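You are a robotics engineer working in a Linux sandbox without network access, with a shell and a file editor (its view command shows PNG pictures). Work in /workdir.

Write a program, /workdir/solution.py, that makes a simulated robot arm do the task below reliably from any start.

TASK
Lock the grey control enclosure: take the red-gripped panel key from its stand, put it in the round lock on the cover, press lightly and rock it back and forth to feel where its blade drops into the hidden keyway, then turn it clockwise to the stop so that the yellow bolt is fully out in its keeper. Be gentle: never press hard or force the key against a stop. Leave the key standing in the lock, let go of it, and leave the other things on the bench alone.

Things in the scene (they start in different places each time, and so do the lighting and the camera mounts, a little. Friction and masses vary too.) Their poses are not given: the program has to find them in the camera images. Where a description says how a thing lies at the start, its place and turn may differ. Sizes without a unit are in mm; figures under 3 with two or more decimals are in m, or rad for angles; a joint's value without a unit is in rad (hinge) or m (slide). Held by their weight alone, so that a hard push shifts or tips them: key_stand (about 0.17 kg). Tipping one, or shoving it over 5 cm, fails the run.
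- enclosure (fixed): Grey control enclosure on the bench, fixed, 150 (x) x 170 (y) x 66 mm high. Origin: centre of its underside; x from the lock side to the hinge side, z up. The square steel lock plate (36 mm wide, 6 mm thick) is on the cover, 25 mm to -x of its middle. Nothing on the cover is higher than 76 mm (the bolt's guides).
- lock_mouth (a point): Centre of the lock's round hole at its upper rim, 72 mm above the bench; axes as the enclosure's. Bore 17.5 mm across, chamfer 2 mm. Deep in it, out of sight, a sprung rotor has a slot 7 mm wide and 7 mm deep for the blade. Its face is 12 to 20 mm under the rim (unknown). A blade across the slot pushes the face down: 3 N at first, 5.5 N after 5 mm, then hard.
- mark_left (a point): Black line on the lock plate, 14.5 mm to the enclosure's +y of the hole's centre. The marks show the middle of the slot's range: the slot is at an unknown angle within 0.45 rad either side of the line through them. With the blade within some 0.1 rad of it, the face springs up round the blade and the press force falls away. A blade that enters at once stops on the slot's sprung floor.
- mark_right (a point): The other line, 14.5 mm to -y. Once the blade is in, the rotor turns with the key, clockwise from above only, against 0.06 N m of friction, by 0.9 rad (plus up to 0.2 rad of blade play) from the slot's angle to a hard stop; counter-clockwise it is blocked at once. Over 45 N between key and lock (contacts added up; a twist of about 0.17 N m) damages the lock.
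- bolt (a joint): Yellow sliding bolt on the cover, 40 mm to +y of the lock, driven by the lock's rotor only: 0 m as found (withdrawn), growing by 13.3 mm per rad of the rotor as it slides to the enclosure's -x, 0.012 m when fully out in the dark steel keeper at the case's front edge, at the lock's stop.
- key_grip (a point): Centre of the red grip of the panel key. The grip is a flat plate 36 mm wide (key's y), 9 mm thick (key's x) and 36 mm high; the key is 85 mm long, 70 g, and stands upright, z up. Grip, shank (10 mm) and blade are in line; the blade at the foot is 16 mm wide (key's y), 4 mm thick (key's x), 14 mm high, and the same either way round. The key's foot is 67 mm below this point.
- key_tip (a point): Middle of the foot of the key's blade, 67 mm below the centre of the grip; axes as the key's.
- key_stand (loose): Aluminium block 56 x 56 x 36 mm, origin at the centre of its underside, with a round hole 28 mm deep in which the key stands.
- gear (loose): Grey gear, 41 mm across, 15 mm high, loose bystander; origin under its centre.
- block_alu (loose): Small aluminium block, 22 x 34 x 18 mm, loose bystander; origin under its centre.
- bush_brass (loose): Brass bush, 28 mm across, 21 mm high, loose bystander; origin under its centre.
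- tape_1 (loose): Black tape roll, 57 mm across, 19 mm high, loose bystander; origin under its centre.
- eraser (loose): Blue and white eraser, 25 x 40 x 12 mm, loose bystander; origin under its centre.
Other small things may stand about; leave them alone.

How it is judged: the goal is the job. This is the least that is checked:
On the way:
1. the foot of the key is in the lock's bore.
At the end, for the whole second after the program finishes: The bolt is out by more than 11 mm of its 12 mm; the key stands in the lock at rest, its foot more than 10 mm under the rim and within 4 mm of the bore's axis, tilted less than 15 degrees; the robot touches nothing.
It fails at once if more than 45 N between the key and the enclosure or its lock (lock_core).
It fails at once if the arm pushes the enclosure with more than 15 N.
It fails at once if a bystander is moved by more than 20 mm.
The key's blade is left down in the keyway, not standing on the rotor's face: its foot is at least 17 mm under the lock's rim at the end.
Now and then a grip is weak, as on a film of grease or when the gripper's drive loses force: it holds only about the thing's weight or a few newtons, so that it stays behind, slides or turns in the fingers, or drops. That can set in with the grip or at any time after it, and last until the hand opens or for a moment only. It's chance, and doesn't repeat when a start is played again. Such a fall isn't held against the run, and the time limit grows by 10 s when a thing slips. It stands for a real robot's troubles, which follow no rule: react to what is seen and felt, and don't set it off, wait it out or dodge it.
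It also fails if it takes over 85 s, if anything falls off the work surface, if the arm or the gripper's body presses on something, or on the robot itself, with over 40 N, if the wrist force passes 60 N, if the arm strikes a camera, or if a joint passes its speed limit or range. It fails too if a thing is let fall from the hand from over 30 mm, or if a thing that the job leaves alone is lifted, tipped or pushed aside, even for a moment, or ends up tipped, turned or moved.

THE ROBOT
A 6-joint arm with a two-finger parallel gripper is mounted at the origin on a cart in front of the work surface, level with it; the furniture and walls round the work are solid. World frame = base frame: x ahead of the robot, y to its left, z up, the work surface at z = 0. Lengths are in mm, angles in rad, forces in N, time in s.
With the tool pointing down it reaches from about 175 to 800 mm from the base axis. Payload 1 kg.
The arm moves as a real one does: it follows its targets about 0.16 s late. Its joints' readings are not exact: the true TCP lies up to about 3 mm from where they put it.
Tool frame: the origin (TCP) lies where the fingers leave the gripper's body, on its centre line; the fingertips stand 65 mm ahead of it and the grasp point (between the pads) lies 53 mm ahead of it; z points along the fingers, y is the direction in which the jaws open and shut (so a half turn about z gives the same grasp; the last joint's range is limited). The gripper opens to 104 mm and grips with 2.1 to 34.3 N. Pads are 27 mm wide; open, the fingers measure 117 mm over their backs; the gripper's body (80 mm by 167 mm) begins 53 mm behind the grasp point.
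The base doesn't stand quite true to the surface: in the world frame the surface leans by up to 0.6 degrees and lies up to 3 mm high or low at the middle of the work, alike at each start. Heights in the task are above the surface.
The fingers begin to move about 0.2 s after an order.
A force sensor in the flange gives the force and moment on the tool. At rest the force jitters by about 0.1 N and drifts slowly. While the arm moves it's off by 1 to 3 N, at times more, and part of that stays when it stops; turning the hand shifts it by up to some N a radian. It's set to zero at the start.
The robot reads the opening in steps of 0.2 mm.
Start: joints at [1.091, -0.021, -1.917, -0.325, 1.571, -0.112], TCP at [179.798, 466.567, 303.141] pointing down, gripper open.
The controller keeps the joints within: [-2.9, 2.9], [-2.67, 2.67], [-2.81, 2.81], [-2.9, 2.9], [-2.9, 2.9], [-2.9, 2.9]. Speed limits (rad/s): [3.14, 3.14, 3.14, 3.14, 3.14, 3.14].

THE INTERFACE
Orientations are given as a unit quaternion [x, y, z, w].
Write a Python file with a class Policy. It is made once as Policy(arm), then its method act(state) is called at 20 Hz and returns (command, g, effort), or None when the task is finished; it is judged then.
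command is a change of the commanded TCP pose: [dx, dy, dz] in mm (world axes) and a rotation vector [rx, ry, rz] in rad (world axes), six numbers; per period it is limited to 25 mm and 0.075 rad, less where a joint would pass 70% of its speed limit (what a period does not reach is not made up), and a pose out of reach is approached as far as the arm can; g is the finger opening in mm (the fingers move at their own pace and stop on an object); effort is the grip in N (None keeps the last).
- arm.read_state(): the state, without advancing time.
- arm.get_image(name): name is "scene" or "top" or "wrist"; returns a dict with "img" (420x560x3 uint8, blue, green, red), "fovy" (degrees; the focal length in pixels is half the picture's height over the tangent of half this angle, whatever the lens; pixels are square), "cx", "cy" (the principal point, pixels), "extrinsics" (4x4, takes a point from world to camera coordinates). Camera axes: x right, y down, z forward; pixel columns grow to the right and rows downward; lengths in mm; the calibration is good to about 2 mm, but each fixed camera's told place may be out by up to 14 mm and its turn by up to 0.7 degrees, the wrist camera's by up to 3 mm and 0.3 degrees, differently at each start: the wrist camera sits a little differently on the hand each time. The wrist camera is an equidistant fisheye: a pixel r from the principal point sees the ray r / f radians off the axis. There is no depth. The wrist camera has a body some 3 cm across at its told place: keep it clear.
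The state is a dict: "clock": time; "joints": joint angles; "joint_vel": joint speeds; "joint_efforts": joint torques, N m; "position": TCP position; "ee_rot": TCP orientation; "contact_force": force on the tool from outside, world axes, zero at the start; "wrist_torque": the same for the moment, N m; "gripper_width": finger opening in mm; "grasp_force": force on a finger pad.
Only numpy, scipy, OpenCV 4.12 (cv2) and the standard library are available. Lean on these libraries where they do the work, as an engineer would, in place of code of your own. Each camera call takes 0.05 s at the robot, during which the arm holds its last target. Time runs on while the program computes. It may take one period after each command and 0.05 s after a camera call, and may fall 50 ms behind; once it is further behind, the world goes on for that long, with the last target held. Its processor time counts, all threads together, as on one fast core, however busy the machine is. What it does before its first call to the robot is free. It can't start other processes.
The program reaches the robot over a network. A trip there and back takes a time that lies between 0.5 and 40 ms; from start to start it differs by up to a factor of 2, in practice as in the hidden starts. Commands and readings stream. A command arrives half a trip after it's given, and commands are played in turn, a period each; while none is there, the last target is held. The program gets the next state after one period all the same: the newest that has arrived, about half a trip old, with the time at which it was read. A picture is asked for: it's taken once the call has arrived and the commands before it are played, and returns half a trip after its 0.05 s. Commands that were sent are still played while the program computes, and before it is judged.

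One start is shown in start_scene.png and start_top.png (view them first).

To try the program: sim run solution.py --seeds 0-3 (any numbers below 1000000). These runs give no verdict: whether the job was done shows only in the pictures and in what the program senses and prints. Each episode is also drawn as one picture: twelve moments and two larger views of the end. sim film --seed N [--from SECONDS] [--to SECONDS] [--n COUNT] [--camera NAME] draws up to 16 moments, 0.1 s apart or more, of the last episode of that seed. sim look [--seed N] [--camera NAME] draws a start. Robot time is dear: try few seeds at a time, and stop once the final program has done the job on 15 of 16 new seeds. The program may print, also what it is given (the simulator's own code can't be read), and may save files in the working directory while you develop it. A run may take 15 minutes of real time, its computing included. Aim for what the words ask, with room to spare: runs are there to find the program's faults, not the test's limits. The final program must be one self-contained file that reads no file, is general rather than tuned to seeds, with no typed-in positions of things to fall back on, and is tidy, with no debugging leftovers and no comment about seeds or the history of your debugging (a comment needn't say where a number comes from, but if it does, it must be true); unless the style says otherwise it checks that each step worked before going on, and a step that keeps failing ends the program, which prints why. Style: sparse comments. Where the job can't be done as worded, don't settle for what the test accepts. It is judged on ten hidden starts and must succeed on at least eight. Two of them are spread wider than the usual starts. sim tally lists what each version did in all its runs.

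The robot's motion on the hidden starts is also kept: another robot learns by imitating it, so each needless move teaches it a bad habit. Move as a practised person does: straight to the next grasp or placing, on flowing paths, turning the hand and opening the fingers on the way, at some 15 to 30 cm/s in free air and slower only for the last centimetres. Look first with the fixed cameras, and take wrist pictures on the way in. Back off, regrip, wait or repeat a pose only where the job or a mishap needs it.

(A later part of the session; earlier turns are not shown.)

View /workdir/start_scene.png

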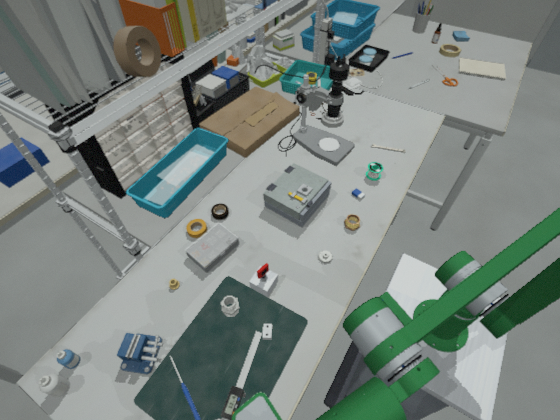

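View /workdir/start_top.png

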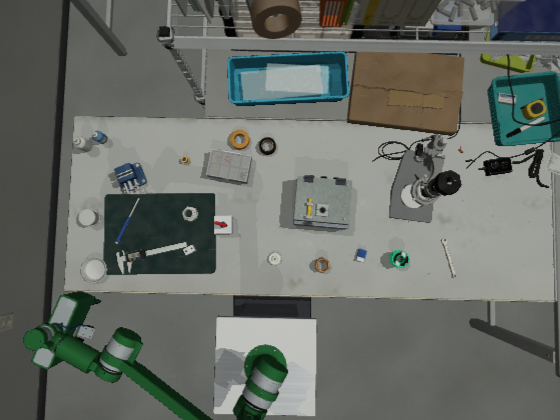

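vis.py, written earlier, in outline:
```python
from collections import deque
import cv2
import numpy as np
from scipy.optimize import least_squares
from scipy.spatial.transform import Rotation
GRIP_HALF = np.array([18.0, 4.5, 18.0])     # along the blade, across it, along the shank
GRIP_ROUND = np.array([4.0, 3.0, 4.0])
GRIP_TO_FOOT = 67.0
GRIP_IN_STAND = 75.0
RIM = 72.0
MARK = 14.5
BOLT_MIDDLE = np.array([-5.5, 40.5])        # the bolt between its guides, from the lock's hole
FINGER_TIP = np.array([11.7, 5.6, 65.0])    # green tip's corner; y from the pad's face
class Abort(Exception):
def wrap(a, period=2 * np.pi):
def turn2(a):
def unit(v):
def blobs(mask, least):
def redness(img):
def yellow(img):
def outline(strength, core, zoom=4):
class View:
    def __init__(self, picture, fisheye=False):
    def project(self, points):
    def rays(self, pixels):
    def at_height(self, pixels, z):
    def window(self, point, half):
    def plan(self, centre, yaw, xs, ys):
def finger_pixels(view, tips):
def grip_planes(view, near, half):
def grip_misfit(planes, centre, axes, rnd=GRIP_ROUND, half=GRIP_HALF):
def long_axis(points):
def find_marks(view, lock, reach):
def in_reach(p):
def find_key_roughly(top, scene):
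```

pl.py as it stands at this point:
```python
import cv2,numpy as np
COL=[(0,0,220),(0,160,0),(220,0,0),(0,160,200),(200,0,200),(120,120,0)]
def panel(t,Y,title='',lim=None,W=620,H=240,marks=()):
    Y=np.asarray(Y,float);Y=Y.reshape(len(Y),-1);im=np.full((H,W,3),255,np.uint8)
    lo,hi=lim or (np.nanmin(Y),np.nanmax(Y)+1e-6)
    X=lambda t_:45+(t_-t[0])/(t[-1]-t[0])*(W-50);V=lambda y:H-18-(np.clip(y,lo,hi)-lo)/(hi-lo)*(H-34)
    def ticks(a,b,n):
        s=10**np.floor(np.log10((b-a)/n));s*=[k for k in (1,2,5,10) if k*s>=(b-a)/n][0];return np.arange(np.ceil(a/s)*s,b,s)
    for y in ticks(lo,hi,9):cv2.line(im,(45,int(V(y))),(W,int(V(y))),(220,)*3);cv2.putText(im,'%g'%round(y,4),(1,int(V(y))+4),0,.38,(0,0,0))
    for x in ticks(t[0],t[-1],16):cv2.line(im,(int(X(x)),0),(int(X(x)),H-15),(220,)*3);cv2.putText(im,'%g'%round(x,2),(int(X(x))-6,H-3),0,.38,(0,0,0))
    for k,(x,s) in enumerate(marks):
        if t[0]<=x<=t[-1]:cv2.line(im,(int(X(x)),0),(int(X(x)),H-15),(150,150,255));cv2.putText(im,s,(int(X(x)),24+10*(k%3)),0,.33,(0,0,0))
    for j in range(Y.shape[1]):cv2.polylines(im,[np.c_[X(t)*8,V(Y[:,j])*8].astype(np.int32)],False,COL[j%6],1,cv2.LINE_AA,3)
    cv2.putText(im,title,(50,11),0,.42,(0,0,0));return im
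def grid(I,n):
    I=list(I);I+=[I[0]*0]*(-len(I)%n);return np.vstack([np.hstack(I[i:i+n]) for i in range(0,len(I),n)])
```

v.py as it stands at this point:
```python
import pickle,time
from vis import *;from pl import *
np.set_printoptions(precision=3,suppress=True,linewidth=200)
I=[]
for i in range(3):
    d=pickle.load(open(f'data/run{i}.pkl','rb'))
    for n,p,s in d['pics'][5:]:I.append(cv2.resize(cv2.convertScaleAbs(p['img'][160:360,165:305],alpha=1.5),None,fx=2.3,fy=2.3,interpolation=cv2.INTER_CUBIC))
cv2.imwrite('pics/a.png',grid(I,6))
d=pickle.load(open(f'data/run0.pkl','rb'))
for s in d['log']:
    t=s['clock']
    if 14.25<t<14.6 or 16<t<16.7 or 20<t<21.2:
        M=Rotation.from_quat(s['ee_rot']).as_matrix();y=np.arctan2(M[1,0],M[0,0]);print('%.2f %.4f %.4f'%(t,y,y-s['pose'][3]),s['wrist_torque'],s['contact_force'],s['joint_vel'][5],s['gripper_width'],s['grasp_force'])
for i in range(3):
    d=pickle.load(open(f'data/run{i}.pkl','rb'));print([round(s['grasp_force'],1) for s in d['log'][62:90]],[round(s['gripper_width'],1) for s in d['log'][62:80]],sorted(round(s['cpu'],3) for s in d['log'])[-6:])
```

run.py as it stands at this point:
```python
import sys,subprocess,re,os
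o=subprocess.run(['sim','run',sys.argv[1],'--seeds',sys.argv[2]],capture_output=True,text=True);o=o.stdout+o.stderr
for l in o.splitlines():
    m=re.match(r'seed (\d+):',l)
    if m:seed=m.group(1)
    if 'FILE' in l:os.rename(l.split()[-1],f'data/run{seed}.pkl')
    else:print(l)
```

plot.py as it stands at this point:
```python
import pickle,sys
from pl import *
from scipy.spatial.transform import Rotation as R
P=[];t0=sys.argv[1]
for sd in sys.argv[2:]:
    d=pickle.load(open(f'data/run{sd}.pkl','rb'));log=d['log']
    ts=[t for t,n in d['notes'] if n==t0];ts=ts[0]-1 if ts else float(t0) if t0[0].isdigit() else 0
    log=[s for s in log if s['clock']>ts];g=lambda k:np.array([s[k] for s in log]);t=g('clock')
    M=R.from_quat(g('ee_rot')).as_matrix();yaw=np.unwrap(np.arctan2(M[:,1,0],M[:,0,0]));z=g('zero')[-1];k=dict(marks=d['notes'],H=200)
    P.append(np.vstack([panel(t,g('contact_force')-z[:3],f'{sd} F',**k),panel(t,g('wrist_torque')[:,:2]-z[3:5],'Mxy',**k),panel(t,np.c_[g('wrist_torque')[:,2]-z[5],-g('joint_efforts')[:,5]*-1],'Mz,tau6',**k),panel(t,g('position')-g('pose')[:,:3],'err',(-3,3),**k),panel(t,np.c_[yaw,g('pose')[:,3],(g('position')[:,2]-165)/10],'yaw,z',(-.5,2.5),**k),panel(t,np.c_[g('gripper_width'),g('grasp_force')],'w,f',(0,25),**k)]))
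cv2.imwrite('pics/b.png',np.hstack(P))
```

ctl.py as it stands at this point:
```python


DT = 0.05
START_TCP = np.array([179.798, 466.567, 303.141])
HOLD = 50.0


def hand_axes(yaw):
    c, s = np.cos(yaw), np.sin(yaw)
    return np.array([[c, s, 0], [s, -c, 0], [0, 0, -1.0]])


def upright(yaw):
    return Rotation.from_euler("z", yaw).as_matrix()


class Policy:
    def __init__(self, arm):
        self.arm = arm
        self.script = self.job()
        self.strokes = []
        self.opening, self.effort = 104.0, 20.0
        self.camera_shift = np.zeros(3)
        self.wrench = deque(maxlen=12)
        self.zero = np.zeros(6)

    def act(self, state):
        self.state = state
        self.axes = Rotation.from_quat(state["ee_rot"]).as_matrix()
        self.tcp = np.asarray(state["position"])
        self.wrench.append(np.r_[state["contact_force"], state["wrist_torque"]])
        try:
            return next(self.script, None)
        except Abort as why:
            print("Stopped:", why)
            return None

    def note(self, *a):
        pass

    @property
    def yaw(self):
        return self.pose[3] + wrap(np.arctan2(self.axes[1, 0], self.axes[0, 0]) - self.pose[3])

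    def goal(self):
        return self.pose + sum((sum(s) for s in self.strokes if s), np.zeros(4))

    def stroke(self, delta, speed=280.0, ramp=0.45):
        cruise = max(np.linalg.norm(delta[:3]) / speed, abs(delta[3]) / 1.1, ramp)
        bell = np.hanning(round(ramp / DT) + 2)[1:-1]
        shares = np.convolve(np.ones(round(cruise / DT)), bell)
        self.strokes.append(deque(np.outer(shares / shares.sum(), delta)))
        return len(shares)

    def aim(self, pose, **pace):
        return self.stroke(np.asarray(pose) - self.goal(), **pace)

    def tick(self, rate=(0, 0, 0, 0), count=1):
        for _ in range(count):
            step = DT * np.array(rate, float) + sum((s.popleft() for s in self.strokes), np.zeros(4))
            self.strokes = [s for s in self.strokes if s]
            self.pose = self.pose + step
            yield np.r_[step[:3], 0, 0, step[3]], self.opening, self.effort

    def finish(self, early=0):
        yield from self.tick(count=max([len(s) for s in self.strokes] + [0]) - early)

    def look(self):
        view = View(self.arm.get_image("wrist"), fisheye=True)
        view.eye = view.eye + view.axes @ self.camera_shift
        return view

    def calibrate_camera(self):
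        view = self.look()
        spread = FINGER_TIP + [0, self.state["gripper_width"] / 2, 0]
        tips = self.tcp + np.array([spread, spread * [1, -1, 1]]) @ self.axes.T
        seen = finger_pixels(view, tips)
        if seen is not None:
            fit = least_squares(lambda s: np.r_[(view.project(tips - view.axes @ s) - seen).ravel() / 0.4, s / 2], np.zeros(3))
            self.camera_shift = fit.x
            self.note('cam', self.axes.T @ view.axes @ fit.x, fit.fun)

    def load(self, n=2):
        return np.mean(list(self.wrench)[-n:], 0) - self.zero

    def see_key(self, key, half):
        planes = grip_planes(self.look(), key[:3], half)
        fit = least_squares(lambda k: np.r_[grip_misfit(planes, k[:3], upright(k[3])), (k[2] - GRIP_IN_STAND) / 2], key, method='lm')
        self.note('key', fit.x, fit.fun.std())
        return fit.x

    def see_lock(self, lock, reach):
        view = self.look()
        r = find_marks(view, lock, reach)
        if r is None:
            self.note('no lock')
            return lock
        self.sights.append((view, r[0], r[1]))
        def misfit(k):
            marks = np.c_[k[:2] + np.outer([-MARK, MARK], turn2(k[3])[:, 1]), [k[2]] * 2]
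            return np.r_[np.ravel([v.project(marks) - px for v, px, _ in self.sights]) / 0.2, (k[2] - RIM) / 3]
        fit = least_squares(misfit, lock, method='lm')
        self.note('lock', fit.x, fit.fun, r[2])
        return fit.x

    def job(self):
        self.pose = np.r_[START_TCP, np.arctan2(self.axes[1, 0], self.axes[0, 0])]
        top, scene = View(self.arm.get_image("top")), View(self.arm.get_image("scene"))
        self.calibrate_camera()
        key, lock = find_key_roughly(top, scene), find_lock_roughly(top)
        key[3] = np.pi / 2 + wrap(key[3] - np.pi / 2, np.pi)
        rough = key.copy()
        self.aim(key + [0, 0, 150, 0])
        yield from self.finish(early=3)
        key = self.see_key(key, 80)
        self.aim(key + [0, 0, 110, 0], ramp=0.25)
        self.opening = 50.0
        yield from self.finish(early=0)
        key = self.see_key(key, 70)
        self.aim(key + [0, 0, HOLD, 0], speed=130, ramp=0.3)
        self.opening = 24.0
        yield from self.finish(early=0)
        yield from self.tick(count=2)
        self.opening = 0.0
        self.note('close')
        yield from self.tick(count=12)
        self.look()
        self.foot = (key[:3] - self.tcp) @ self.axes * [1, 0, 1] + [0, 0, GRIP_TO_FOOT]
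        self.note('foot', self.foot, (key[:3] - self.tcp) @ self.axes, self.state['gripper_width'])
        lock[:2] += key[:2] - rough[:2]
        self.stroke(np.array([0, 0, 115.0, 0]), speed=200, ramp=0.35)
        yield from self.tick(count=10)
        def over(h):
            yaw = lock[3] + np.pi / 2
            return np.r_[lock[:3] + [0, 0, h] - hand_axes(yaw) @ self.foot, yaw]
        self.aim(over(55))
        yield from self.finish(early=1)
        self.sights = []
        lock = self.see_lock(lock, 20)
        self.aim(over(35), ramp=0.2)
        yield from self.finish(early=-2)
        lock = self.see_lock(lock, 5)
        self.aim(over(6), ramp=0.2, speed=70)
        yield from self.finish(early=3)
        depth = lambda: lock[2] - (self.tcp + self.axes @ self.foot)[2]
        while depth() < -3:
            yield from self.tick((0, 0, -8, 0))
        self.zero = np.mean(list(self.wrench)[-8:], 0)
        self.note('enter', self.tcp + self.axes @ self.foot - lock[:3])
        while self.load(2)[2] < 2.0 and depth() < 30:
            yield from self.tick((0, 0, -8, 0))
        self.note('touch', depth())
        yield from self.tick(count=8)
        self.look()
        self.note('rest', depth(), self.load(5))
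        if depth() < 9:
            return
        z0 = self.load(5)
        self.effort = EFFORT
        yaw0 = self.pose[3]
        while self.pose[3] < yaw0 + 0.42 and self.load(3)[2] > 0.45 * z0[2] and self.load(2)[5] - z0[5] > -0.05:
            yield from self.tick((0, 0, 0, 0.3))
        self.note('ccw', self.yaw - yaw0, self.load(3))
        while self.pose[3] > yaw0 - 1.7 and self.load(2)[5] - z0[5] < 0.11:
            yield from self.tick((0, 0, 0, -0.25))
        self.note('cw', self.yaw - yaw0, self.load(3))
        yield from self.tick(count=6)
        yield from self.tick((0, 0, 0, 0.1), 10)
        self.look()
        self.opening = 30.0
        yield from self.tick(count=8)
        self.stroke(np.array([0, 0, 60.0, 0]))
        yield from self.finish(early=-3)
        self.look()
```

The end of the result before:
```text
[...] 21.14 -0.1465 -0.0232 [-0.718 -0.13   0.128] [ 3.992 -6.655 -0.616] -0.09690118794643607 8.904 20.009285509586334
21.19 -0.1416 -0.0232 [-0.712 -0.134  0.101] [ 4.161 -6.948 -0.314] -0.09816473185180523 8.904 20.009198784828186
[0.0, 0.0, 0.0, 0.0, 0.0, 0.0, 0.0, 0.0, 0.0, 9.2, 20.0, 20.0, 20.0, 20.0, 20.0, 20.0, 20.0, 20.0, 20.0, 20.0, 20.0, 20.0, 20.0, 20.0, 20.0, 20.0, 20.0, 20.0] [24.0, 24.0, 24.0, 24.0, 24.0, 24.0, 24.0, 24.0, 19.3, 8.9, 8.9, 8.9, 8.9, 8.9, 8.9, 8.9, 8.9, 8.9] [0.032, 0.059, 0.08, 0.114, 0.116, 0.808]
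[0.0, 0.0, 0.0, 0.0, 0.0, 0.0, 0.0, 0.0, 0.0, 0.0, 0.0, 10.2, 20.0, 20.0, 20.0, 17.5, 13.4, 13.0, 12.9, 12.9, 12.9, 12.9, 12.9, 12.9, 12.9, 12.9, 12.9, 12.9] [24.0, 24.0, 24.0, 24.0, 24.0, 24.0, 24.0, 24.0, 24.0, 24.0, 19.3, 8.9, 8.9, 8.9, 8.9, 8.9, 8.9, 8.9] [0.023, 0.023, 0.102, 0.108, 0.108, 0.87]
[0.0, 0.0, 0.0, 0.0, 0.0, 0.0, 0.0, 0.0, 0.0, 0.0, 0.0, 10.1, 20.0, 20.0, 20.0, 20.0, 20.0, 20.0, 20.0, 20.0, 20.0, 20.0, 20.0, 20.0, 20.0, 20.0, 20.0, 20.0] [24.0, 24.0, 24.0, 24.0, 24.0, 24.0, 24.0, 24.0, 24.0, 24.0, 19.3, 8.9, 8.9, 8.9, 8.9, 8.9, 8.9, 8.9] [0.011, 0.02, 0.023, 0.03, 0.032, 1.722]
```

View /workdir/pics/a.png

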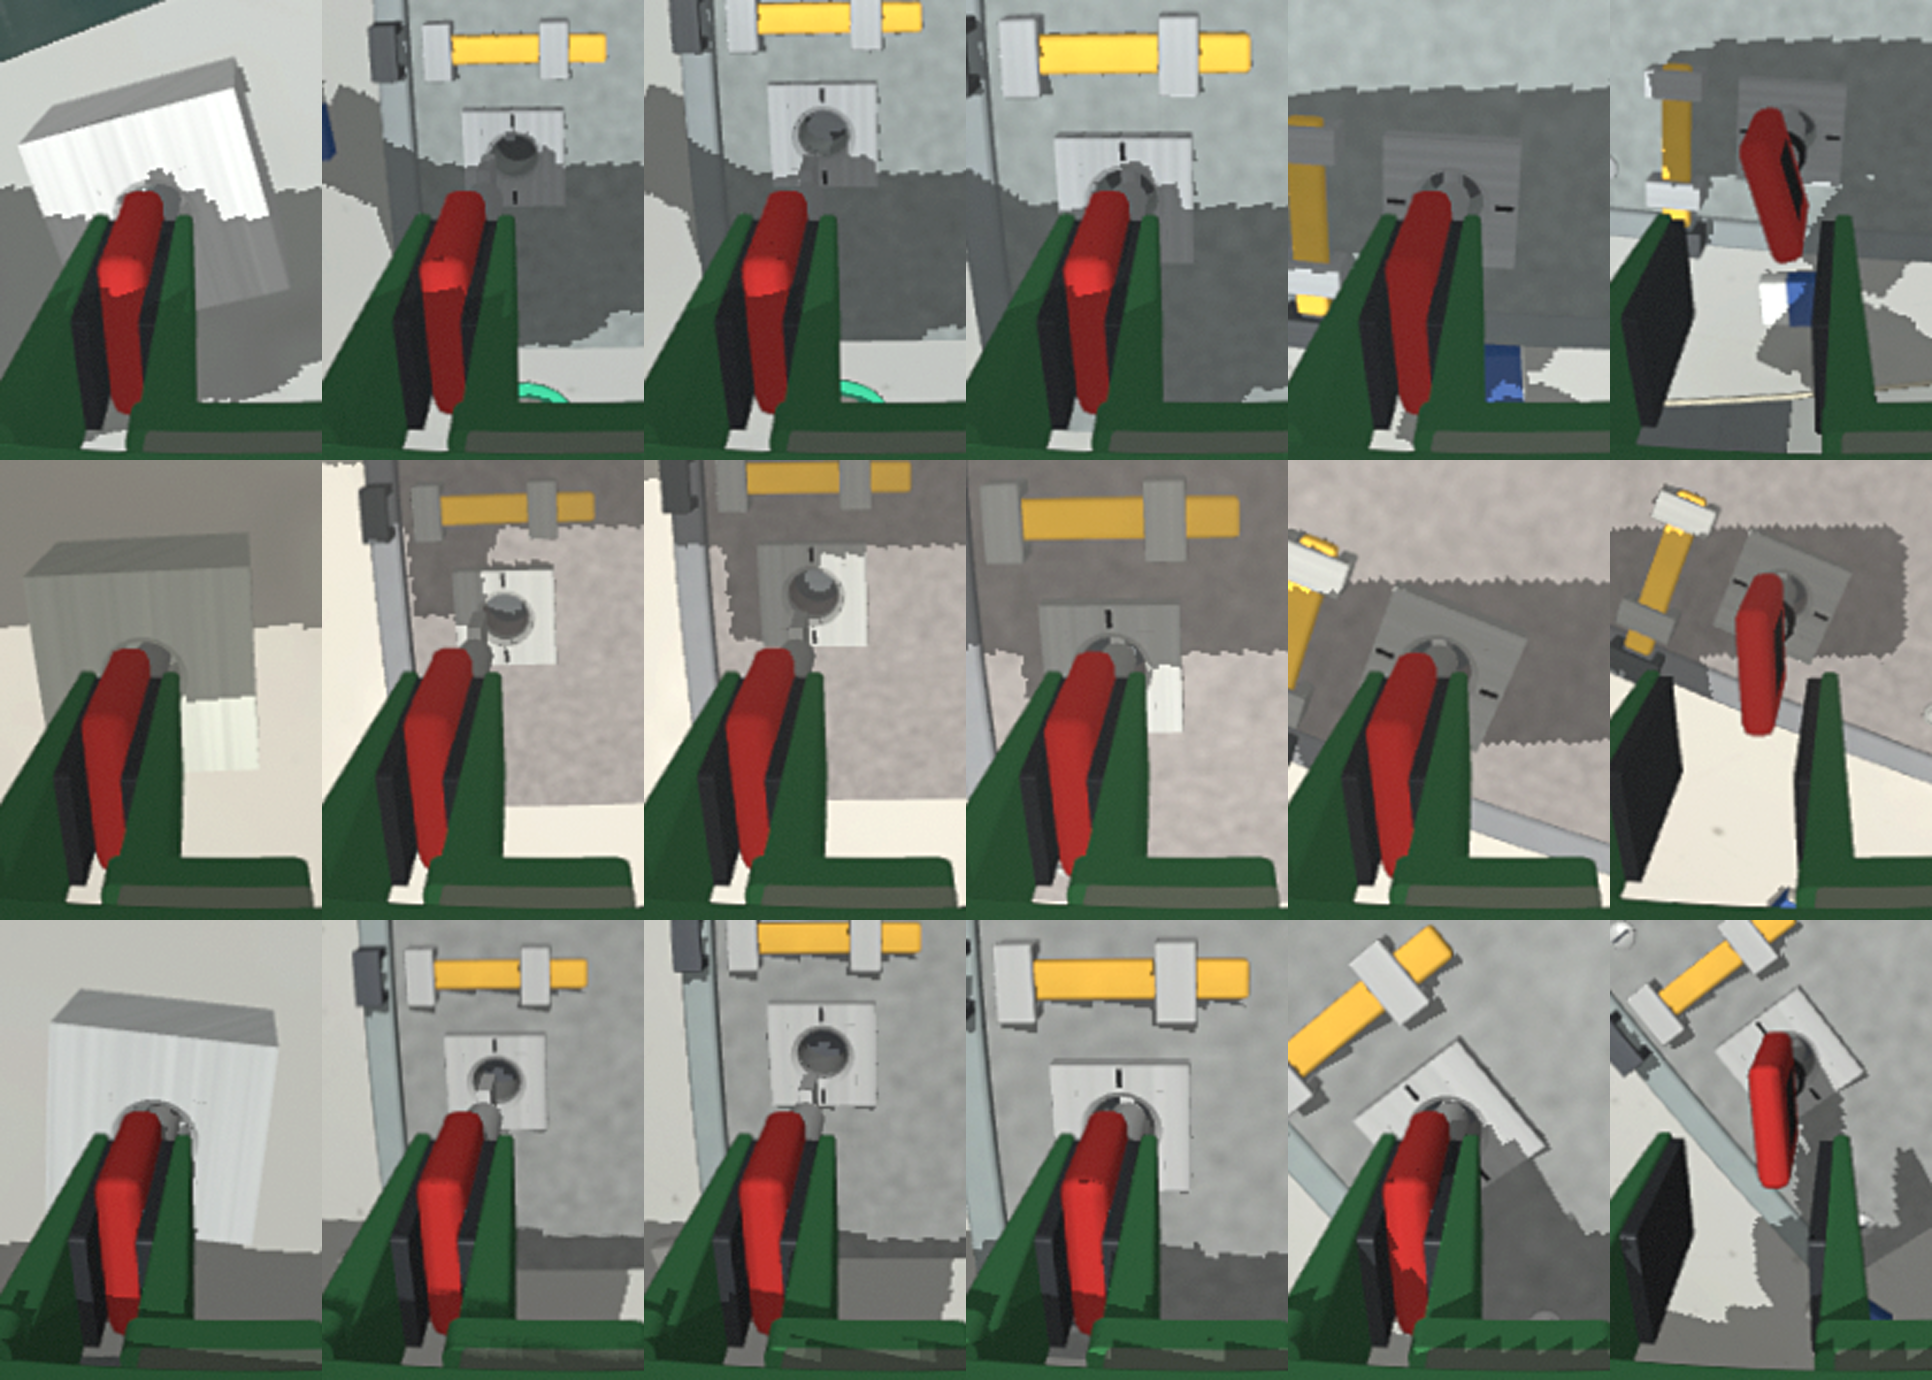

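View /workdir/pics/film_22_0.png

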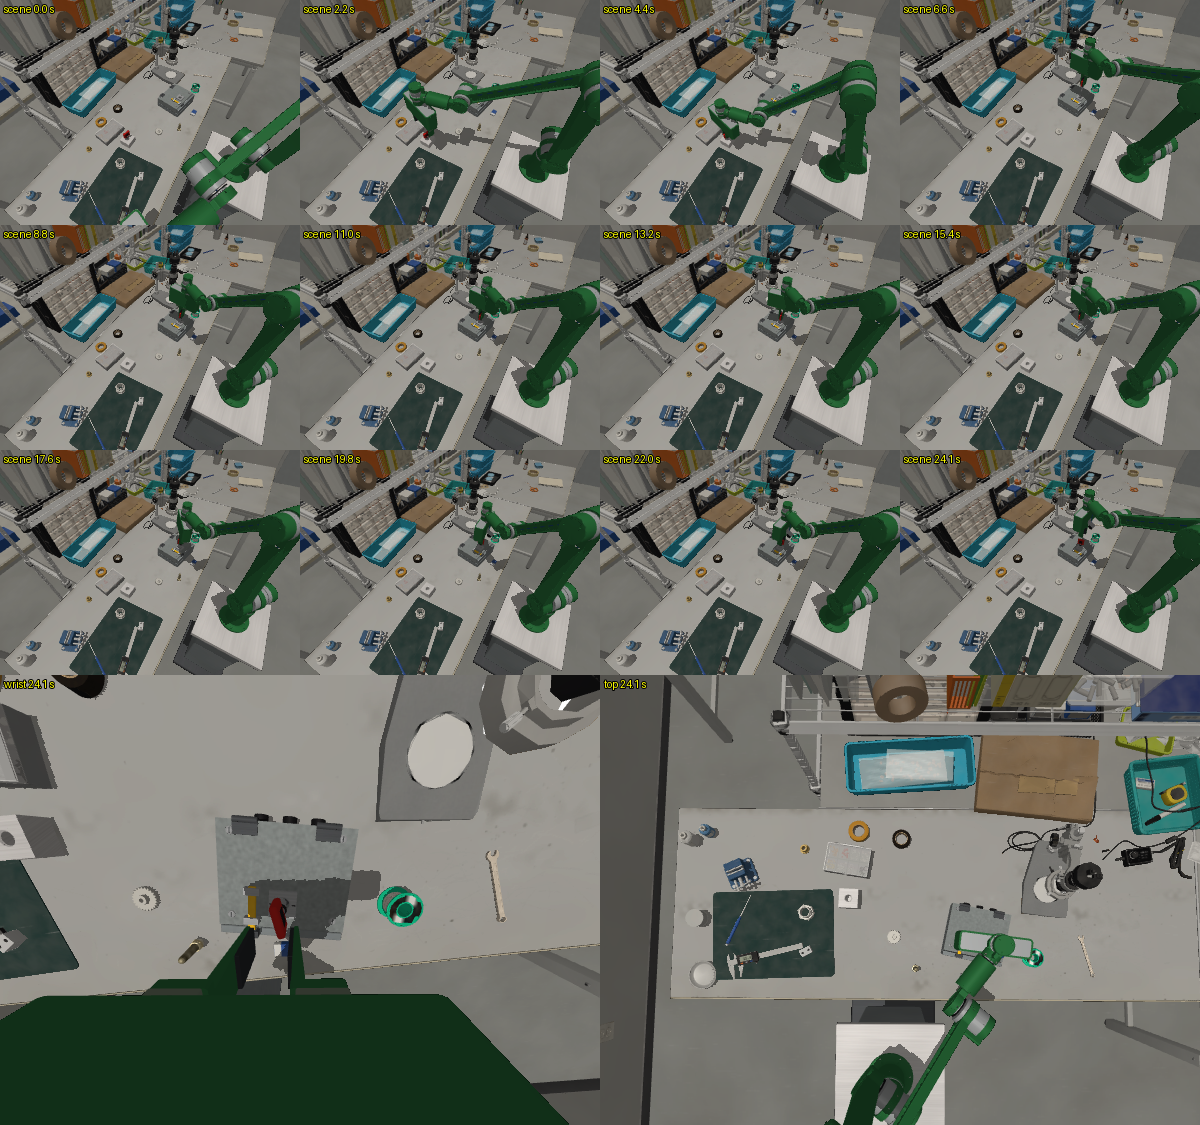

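```bash
cd /workdir; cat > v.py <<'E'
import pickle,time
from vis import *;from pl import *
np.set_printoptions(precision=2,suppress=True,linewidth=200)
for i in range(3):
    d=pickle.load(open(f'data/run{i}.pkl','rb'));print('seed',i)
    V=[]
    for n,p,s in d['pics'][3:]:
        v=View(p,True);v.eye=v.eye+v.axes@d['shift'];V.append((v,s,Rotation.from_quat(s['ee_rot']).as_matrix()))
    for v,s,M in V[2:7]:
        P=grip_planes(v,s['position']+M@[0,0,50],75)
        def res(x):
            e=grip_misfit(P,s['position']+M@x[:3],M@Rotation.from_euler('y',x[3]).as_matrix());return np.where(e>0,e*.3,e)
        f=least_squares(res,[0,0,50,0],loss='soft_l1',f_scale=.2);print(' hand',f.x*[1,1,1,57.3],f.fun.std().round(2))
        if v is V[2][0]:print(grip_misfit(P,s['position']+M@[0,0,50.3],M).round(1))
    v,s,M=V[7];g=V[6][1]['position']+V[6][2]@[0,0,117];P=grip_planes(v,g+[0,0,67],75)
    def res(x):
        A=M@Rotation.from_euler('xyz',x[:3]).as_matrix();return np.r_[grip_misfit(P,g+x[3:]-A[:,2]*67,A),x[3:]/[8,8,8]]
    f=least_squares(res,np.zeros(6));print(' end',np.degrees(f.x[:3]),f.x[3:],f.fun.std())
    lock=np.r_[g[:2],73,[-.2,.27,.16][i]];S=[]
    for v,s,M in V[3:]:
        r=find_marks(v,lock,5)
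        if r:P=v.at_height(r[0],73);print(' mark',P.ravel(),np.linalg.norm(P[0]-P[1]).round(2),round(r[2],2),[(len(p),(p.mean(0)-P.mean(0)[:2])@turn2(lock[3])) for p in r[3]]);S.append((v,r[0]))
        else:print(' none')
E
python3 v.py
```

```text
seed 0
 hand [ 2.05  0.6  47.72 -5.29] 0.27
[ 0.3  3.4  2.7  2.6  2.6  2.6  2.2  1.8  1.4  1.   0.7  0.3  0.  -0.1 -0.1  0.   0.   0.1  0.1  0.2  0.3  0.4  0.4  0.4  0.4  0.3  0.3  0.4  0.3  0.2  0.2  0.1  0.2  0.2  0.2  0.1 -0.  -0.2 -0.2
 -0.2 -0.3 -0.4 -0.4 -0.4 -0.4 -0.5 -0.5 -0.4]
 hand [ 0.72  0.31 48.22 -4.89] 0.26
 hand [ 1.8   0.54 48.5  -4.7 ] 0.27
 hand [ 1.96  0.55 48.03 -5.1 ] 0.26
 hand [ 1.99  0.6  47.78 -4.74] 0.27
 end [  0.79  -1.46 -13.94] [-1.34  0.42 -3.97] 0.12089672212221934
 mark [ 385.13 -255.87   73.    391.01 -227.21   73.  ] 29.26 0.49 [(327, array([-5.48, 40.69])), (131, array([26.29, 41.06]))]
 mark [ 385.24 -255.86   73.    391.   -227.01   73.  ] 29.42 0.53 [(324, array([-5.58, 40.62])), (137, array([26.14, 40.75]))]
 mark [ 385.62 -255.45   73.    391.25 -227.17   73.  ] 28.83 0.38 [(318, array([-5.45, 40.67])), (129, array([26.77, 40.81]))]
 mark [ 384.64 -255.23   73.    390.44 -226.75   73.  ] 29.06 0.56 [(329, array([-5.79, 39.23])), (76, array([-35.51,  40.03]))]
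 mark [ 384.59 -255.19   73.    390.69 -225.14   73.  ] 30.66 0.33 [(303, array([-5.81, 38.94])), (52, array([-34.33,  38.42]))]
seed 1
 hand [ 2.61  0.67 47.18 -6.88] 0.37
[ 0.4  3.5  4.   3.9  3.9  3.8  3.8  3.4  2.8  2.2  1.6  1.   0.5  0.2  0.1  0.  -0.   0.   0.1  0.2  0.3  0.4  0.4  0.4  0.4  0.3  0.3  0.2  0.4  0.3  0.2  0.2  0.2  0.2  0.2  0.1  0.  -0.1 -0.2
 -0.2 -0.4 -0.5 -0.5 -0.5 -0.4 -0.4 -0.5 -0.4]
 hand [ 1.35  0.75 47.68 -6.97] 0.36
 hand [ 2.88  0.75 47.38 -7.52] 0.36
 hand [ 2.89  0.61 44.91 -7.1 ] 0.37
 hand [ 2.42  0.51 44.96 -7.02] 0.38
 end [-1.03  1.27 -0.14] [ 0.8  -0.41  0.55] 0.07580341895427846
 mark [ 578.43 -191.21   73.    570.76 -163.19   73.  ] 29.05 0.5 [(327, array([-5.51, 40.21])), (141, array([26.11, 40.24]))]
 mark [ 578.43 -191.43   73.    570.68 -163.25   73.  ] 29.23 0.49 [(330, array([-5.32, 40.29])), (140, array([26.14, 40.33]))]
 mark [ 577.73 -189.3    73.    570.68 -163.15   73.  ] 27.08 0.28 [(315, array([-5.64, 39.36])), (130, array([26.22, 39.62]))]
 mark [ 578.31 -191.75   73.    570.65 -163.88   73.  ] 28.9 0.58 [(321, array([-6.08, 39.59])), (67, array([-35.29,  39.68]))]
 mark [ 578.16 -191.93   73.    570.38 -163.82   73.  ] 29.17 0.47 [(330, array([-5.9 , 39.73])), (80, array([-35.  ,  39.79]))]
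seed 2
 hand [ 2.58  0.48 46.29 -5.57] 0.3
[ 0.6  3.6  3.3  3.2  3.2  3.2  2.6  2.1  1.5  1.   0.5 -0.  -0.4 -0.7 -0.6 -0.6 -0.6 -0.6 -0.6 -0.5 -0.3 -0.3 -0.3 -0.2 -0.1 -0.1 -0.   0.   0.2  0.2  0.2  0.2  0.2  0.2  0.2  0.1  0.1  0.   0.
  0.  -0.1 -0.1 -0.2 -0.1 -0.1 -0.  -0.1 -0.1]
 hand [ 1.51  0.04 46.22 -5.67] 0.3
 hand [ 2.65  0.5  46.4  -5.75] 0.3
 hand [ 2.68  0.46 46.15 -5.57] 0.3
 hand [ 2.43  0.43 46.52 -5.14] 0.31
 end [ 0.31 -1.2  -2.3 ] [-0.77 -1.6  -3.55] 0.12315834732819404
 mark [ 422.5  -172.56   73.    417.68 -143.55   73.  ] 29.4 0.24 [(310, array([-5.33, 40.56])), (132, array([26.66, 40.51]))]
 mark [ 422.38 -171.93   73.    417.73 -143.03   73.  ] 29.27 0.53 [(333, array([-5.22, 40.62])), (140, array([26.57, 40.63]))]
 mark [ 422.44 -171.69   73.    417.66 -143.05   73.  ] 29.04 0.29 [(335, array([-5.6 , 40.46])), (140, array([26.55, 40.53]))]
 mark [ 422.02 -171.83   73.    417.59 -143.48   73.  ] 28.69 0.56 [(300, array([-5.54, 40.23])), (120, array([25.46, 40.23]))]
 mark [ 422.18 -172.26   73.    417.59 -143.52   73.  ] 29.11 0.55 [(303, array([-5.55, 40.42])), (121, array([25.39, 40.43]))]
```

```bash
cd /workdir; python3 - <<'E'
s=open('ctl.py').read()
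a=s.index("        while self.load(2)[2] < 2.0");b=s.index("        self.look()\n        self.opening = 30")
s=s[:a]+'''        def soft(dz=0, w=0):
            m = self.load(2)
            side = np.array([-m[4], m[3]]) / 0.19
            n = np.linalg.norm(side)
            v = side / max(n, 1e-6) * min(max(n - 0.3, 0) * 0.5, 3)
            yield from self.tick((*v, dz, w))
        while self.load(2)[2] < 2.0 and depth() < 30:
            yield from soft(-10)
        self.note('touch', depth())
        self.effort = EFFORT
        for i in range(8): yield from soft()
        self.look()
        self.note('rest', depth(), self.load(5))
        if depth() < 9:
            return
        z0 = self.load(5)
        yaw0 = self.pose[3]
        while self.pose[3] < yaw0 + 0.45 and self.load(3)[2] > 0.45 * z0[2] and self.load(2)[5] - z0[5] > -0.05:
            yield from soft(0, 0.3)
        self.note('ccw', self.yaw - yaw0, self.load(3))
        while self.pose[3] > yaw0 - 1.7 and self.load(2)[5] - z0[5] < 0.13 and self.state['gripper_width'] < 11:
            yield from soft(0, -0.25)
        self.note('cw', self.yaw - yaw0, self.load(3))
        for i in range(4): yield from soft()
        for i in range(10): yield from soft(0, .1)
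'''+s[b:]
s=s.replace("(k[2] - RIM) / 3]","(k[2] - RIM) / 0.8]")
open('ctl.py','w').write(s)
E
(cat vis.py; echo "EFFORT=4.5"; cat ctl.py dbg.py) > dev.py; python3 run.py dev.py 2-4; python3 plot.py enter 2 3 4
```

View /workdir/pics/b.png

```text
seed 2: ran (23.47 s)
  peaks (forces smoothed over 0.04 s; joint_speed as a share of its limit): {'wrist_N': 3.18, 'joint_speed': 0.3}
  printed:
    0.00 cam [ 2.95 -1.78 -0.68] [ 0.05 -1.24 -0.25  1.18 -0.89 -1.31 -0.76]
    2.27 key [460.21  35.36  72.08   1.66] 0.269
    2.77 key [459.47  36.23  72.32   1.66] 0.228
    3.64 close
    4.24 foot [  0.07   0.   117.28] [ 0.07 -0.22 50.28] 8.904
    5.85 lock [ 420.06 -158.23   72.4     0.17] [-0.   -1.01  0.01  0.93  0.5 ] 0.254
    6.37 lock [ 420.05 -157.65   73.14    0.16] [-0.33 -2.34  0.31 -1.01  0.31  0.69 -0.29  2.28  1.43] 0.505
    7.42 enter [ 0.07 -0.08  2.57]
    9.88 touch 20.815
    10.28 rest 22.452 [ 0.65 -0.43  2.96 -0.04 -0.07 -0.01]
    11.89 ccw 0.416 [ 0.71  0.13  4.16 -0.    0.01 -0.  ]
    19.94 cw -1.509 [-0.72 -1.38 -1.45  0.   -0.03  0.12]
seed 3: ran (23.34 s)
  peaks (forces smoothed over 0.04 s; joint_speed as a share of its limit): {'wrist_N': 3.09, 'joint_speed': 0.35}
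  printed:
    0.00 cam [ 0.64 -1.32  0.89] [-0.07  1.11  0.07 -1.23 -0.66 -0.44  0.33]
    2.32 key [486.17  46.51  72.47   2.  ] 0.242
    2.83 key [486.09  46.79  73.02   2.  ] 0.179
    3.68 close
    4.28 foot [  0.04   0.   117.2 ] [ 0.04 -0.18 50.2 ] 8.904
    6.24 lock [ 586.33 -229.59   72.2     0.05] [ 0.01 -0.5  -0.01  0.46  0.25] 0.447
    6.75 lock [ 586.25 -229.54   72.59    0.05] [-0.77  0.08 -0.45  0.84  0.72 -1.39  0.4   0.42  0.74] 0.46
    7.82 enter [ 0.08 -0.03  2.61]
    9.67 touch 14.768
    10.07 rest 16.398 [-0.88  0.75  3.88  0.09  0.16 -0.  ]
    11.68 ccw 0.416 [-0.9   0.39  3.86  0.    0.02  0.01]
    19.82 cw -1.535 [-0.24 -1.19  0.09  0.02  0.26  0.13]
seed 4: ran (23.44 s)
  peaks (forces smoothed over 0.04 s; joint_speed as a share of its limit): {'wrist_N': 3.05, 'joint_speed': 0.26}
  printed:
    0.00 cam [ 0.34 -1.23 -2.6 ] [ 0.17  1.5  -0.19 -1.56 -0.62  0.22 -1.29]
    2.01 key [442.31 102.03  72.63   1.47] 0.227
    2.52 key [442.19 102.17  73.3    1.45] 0.182
    3.37 close
    3.97 foot [  0.16   0.   117.29] [ 0.16 -0.3  50.29] 8.904
    5.78 lock [ 543.43 -133.94   72.17    0.14] [-0.01 -0.44  0.02  0.41  0.22] 0.418
    6.28 lock [ 543.36 -133.89   72.34    0.14] [-0.63 -0.36 -0.21  0.38  0.58 -0.28  0.21  0.24  0.43] 0.436
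    7.28 enter [ 0.09 -0.03  2.95]
    9.23 touch 15.525
    9.63 rest 17.071 [-1.17  0.21  3.87  0.03  0.11 -0.01]
    11.23 ccw 0.419 [ 0.21 -0.13  4.02  0.   -0.   -0.02]
    19.93 cw -1.674 [-2.08  3.99  1.3   0.13  0.11  0.09]
seed 2 drawn, picture: /workdir/pics/film_25_2.png
seed 3 drawn, picture: /workdir/pics/film_25_3.png
seed 4 drawn, picture: /workdir/pics/film_25_4.png
3 run
```

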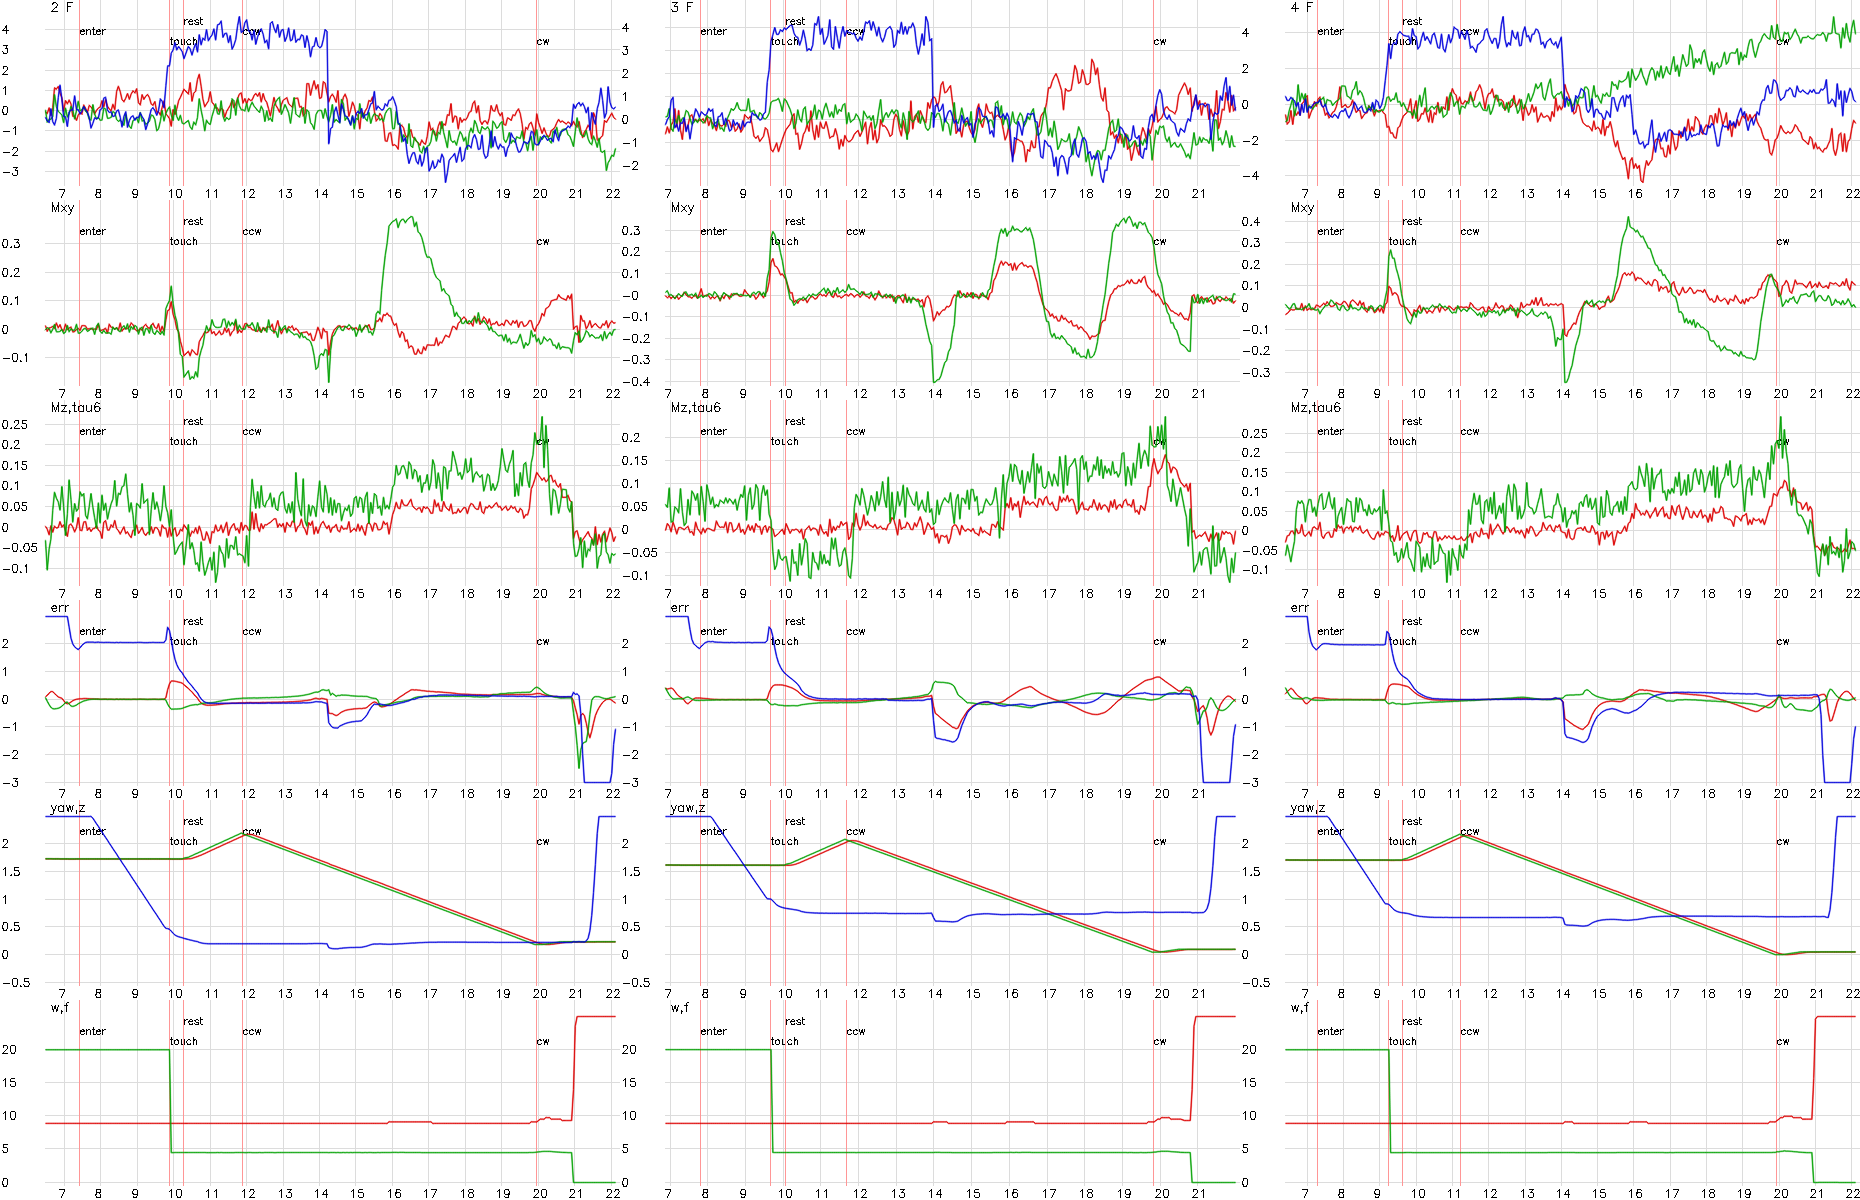

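```bash
cd /workdir; cat > v.py <<'E'
import pickle,time
from vis import *;from pl import *
np.set_printoptions(precision=2,suppress=True,linewidth=200)
LK={0:[388.1,-241.45,73,-.2],1:[574.55,-177.3,73,.27],2:[420.05,-157.65,73,.163],3:[586.25,-229.54,72.6,.05],4:[543.36,-133.9,72.3,.14]}
def bolt_end(view,lock,zt,zb):
    img,corner=view.window(np.r_[lock[:2]+turn2(lock[3])@[27,40],lock[2]],32)
    b,g,r=cv2.split(img.astype(np.float32));core=(yellow(img)>0).astype(np.float32)
    px=outline((r+g)/2-b,core)+corner
    P=[(view.at_height(px,lock[2]+z)[:,:2]-lock[:2])@turn2(lock[3]) for z in (zt,zb)]
    x=np.minimum(P[0][:,0],P[1][:,0]);ok=(abs(P[0][:,1]-40)<2.5)&(x<40)
    return np.sort(x[ok])[-12:].mean(),((view.eye[:2]-lock[:2])@turn2(lock[3]))[0]
for i in range(5):
    d=pickle.load(open(f'data/run{i}.pkl','rb'));print('seed',i)
    V=[]
    for n,p,s in d['pics'][2:]:
        v=View(p,True);v.eye=v.eye+v.axes@d['shift'];V.append((v,s,Rotation.from_quat(s['ee_rot']).as_matrix()))
    v,s,M=V.pop(0);mA=M.T@v.axes;me=M.T@(v.eye-s['position'])
    v,s,M=V[2];c=s['position']+M@[0,0,50]
    P=np.vstack([grip_planes(V[1][0],c,75),grip_planes(v,c,75)[12:]]);yaw=np.arctan2(M[1,0],M[0,0])
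    f=least_squares(lambda x:grip_misfit(P,x[:3],Rotation.from_euler('z',x[3]).as_matrix())-x[4],np.r_[c,yaw,0]);print(' joint',f.x,(f.x[:3]-s['position'])@M,f.fun.std())
    for v,s,M in V[2:7]:
        h=View({'img':v.img,'fovy':65.70646984690485,'cx':v.c[0],'cy':v.c[1],'extrinsics':np.eye(4)},True);h.axes,h.eye=mA,me
        P=grip_planes(h,np.array([0,0,50.]),75)[12:]
        f=least_squares(lambda x:grip_misfit(P,x[:3],Rotation.from_euler('y',x[3]).as_matrix())-.15,[0,0,50,0])
        f2=least_squares(lambda x:grip_misfit(P,x[:3],np.eye(3))-.15,[0,0,50]);print(' hand',f.x*[1,1,1,57.3],f.fun.std().round(2),f2.x,f2.fun.std().round(2))
    for zb in (-3,-5,-6):print(' bolt',zb,np.array([bolt_end(v,np.array(LK[i]),0,zb) for v,s,M in V[3:]]).T.ravel())
E
python3 v.py
```

```text
seed 0
 joint [518.72 124.73  71.86   1.27   0.  ] [-0.43 -0.12 51.25] 0.21687490193182382
 hand [ 1.15  0.71 48.53 -0.85] 0.07 [ 0.93  0.67 48.77] 0.08
 hand [ 0.84  0.59 49.15 -0.19] 0.08 [ 0.8   0.58 49.2 ] 0.08
 hand [ 0.84  0.62 49.15 -0.01] 0.08 [ 0.83  0.62 49.15] 0.08
 hand [ 1.1   0.66 48.77 -0.96] 0.08 [ 0.85  0.62 49.04] 0.08
 hand [ 1.08  0.7  48.63 -0.39] 0.1 [ 0.98  0.68 48.74] 0.1
 bolt -3 [32.84 32.78 33.17 20.9  20.51 21.75 23.11 23.46 81.76 81.81]
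 bolt -5 [32.84 32.78 33.17 20.24 20.01 21.75 23.11 23.46 81.76 81.81]
 bolt -6 [32.84 32.78 33.17 19.91 19.76 21.75 23.11 23.46 81.76 81.81]
seed 1
 joint [487.78  27.01  71.87   1.46  -0.09] [-0.77 -0.24 51.96] 0.20477557270509925
 hand [ 1.29  0.75 48.51 -1.86] 0.12 [ 0.83  0.63 49.05] 0.14
 hand [ 1.2   0.7  48.96 -1.9 ] 0.11 [ 0.71  0.58 49.52] 0.14
 hand [ 1.44  0.81 48.63 -2.24] 0.12 [ 0.87  0.66 49.3 ] 0.16
 hand [ 1.63  0.69 46.13 -2.17] 0.12 [ 1.09  0.56 46.72] 0.15
 hand [ 1.27  0.63 46.05 -2.15] 0.11 [ 0.74  0.5  46.63] 0.14
 bolt -3 [32.84 32.76 32.78 21.08 20.47 26.58 26.65 26.51 83.81 83.64]
 bolt -5 [32.84 32.76 32.78 20.37 19.94 26.58 26.65 26.51 83.81 83.64]
 bolt -6 [32.84 32.76 32.78 20.02 19.67 26.58 26.65 26.51 83.81 83.64]
seed 2
 joint [459.74  37.08  74.27   1.66   0.24] [ 0.89  0.13 48.32] 0.1872791759063824
 hand [ 1.88  0.66 46.78 -2.13] 0.06 [ 1.32  0.54 47.42] 0.1
 hand [ 1.83  0.65 46.8  -2.1 ] 0.06 [ 1.28  0.53 47.42] 0.1
 hand [ 1.91  0.68 46.71 -2.21] 0.07 [ 1.34  0.56 47.37] 0.11
 hand [ 2.08  0.68 46.41 -2.09] 0.06 [ 1.54  0.56 47.02] 0.1
 hand [ 0.67  0.06 48.85  1.62] 0.18 [ 1.05  0.13 48.46] 0.19
 bolt -3 [32.76 32.84 32.86 20.53 20.24 28.4  23.35 23.9  80.98 81.09]
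 bolt -5 [32.76 32.84 32.86 19.86 19.73 28.4  23.35 23.9  80.98 81.09]
 bolt -6 [32.76 32.84 32.86 19.52 19.48 28.4  23.35 23.9  80.98 81.09]
seed 3
 joint [486.24  46.63  72.41   2.     0.01] [-0.17 -0.11 50.81] 0.19286676287000368
 hand [ 1.54  0.69 47.95 -1.83] 0.09 [ 1.07  0.58 48.51] 0.12
 hand [ 1.32  0.68 49.87 -1.99] 0.09 [ 0.79  0.55 50.52] 0.12
 hand [ 1.23  0.66 50.01 -1.75] 0.08 [ 0.77  0.55 50.57] 0.11
 hand [ 1.14  0.61 50.24 -1.54] 0.09 [ 0.73  0.51 50.74] 0.11
 hand [ 0.83  0.37 50.72 -1.25] 0.19 [ 0.51  0.29 51.11] 0.2
 bolt -3 [32.59 32.61 32.73 20.91 20.6  19.41 24.25 24.09 78.79 78.88]
 bolt -5 [32.59 32.61 32.73 20.29 20.12 19.41 24.25 24.09 78.79 78.88]
 bolt -6 [32.59 32.61 32.73 19.97 19.89 19.41 24.25 24.09 78.79 78.88]
seed 4
 joint [442.19 101.62  71.93   1.44  -0.02] [-0.38 -0.23 51.67] 0.24694663100401756
 hand [ 1.27  0.71 48.62 -1.26] 0.08 [ 0.93  0.63 49.05] 0.1
 hand [ 1.19  0.69 48.73 -1.36] 0.09 [ 0.82  0.6  49.19] 0.1
 hand [ 1.21  0.69 48.73 -1.41] 0.08 [ 0.83  0.6  49.2 ] 0.1
 hand [ 1.18  0.65 48.73 -1.17] 0.08 [ 0.87  0.57 49.12] 0.09
 hand [ 0.32  0.15 50.08  0.7 ] 0.26 [ 0.5   0.19 49.86] 0.26
 bolt -3 [32.62 32.36 32.69 20.31 19.81 20.02 24.   24.17 75.08 75.58]
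 bolt -5 [32.62 32.36 32.69 19.72 19.36 20.02 24.   24.17 75.08 75.58]
 bolt -6 [32.62 32.36 32.69 19.43 19.13 20.02 24.   24.17 75.08 75.58]
```

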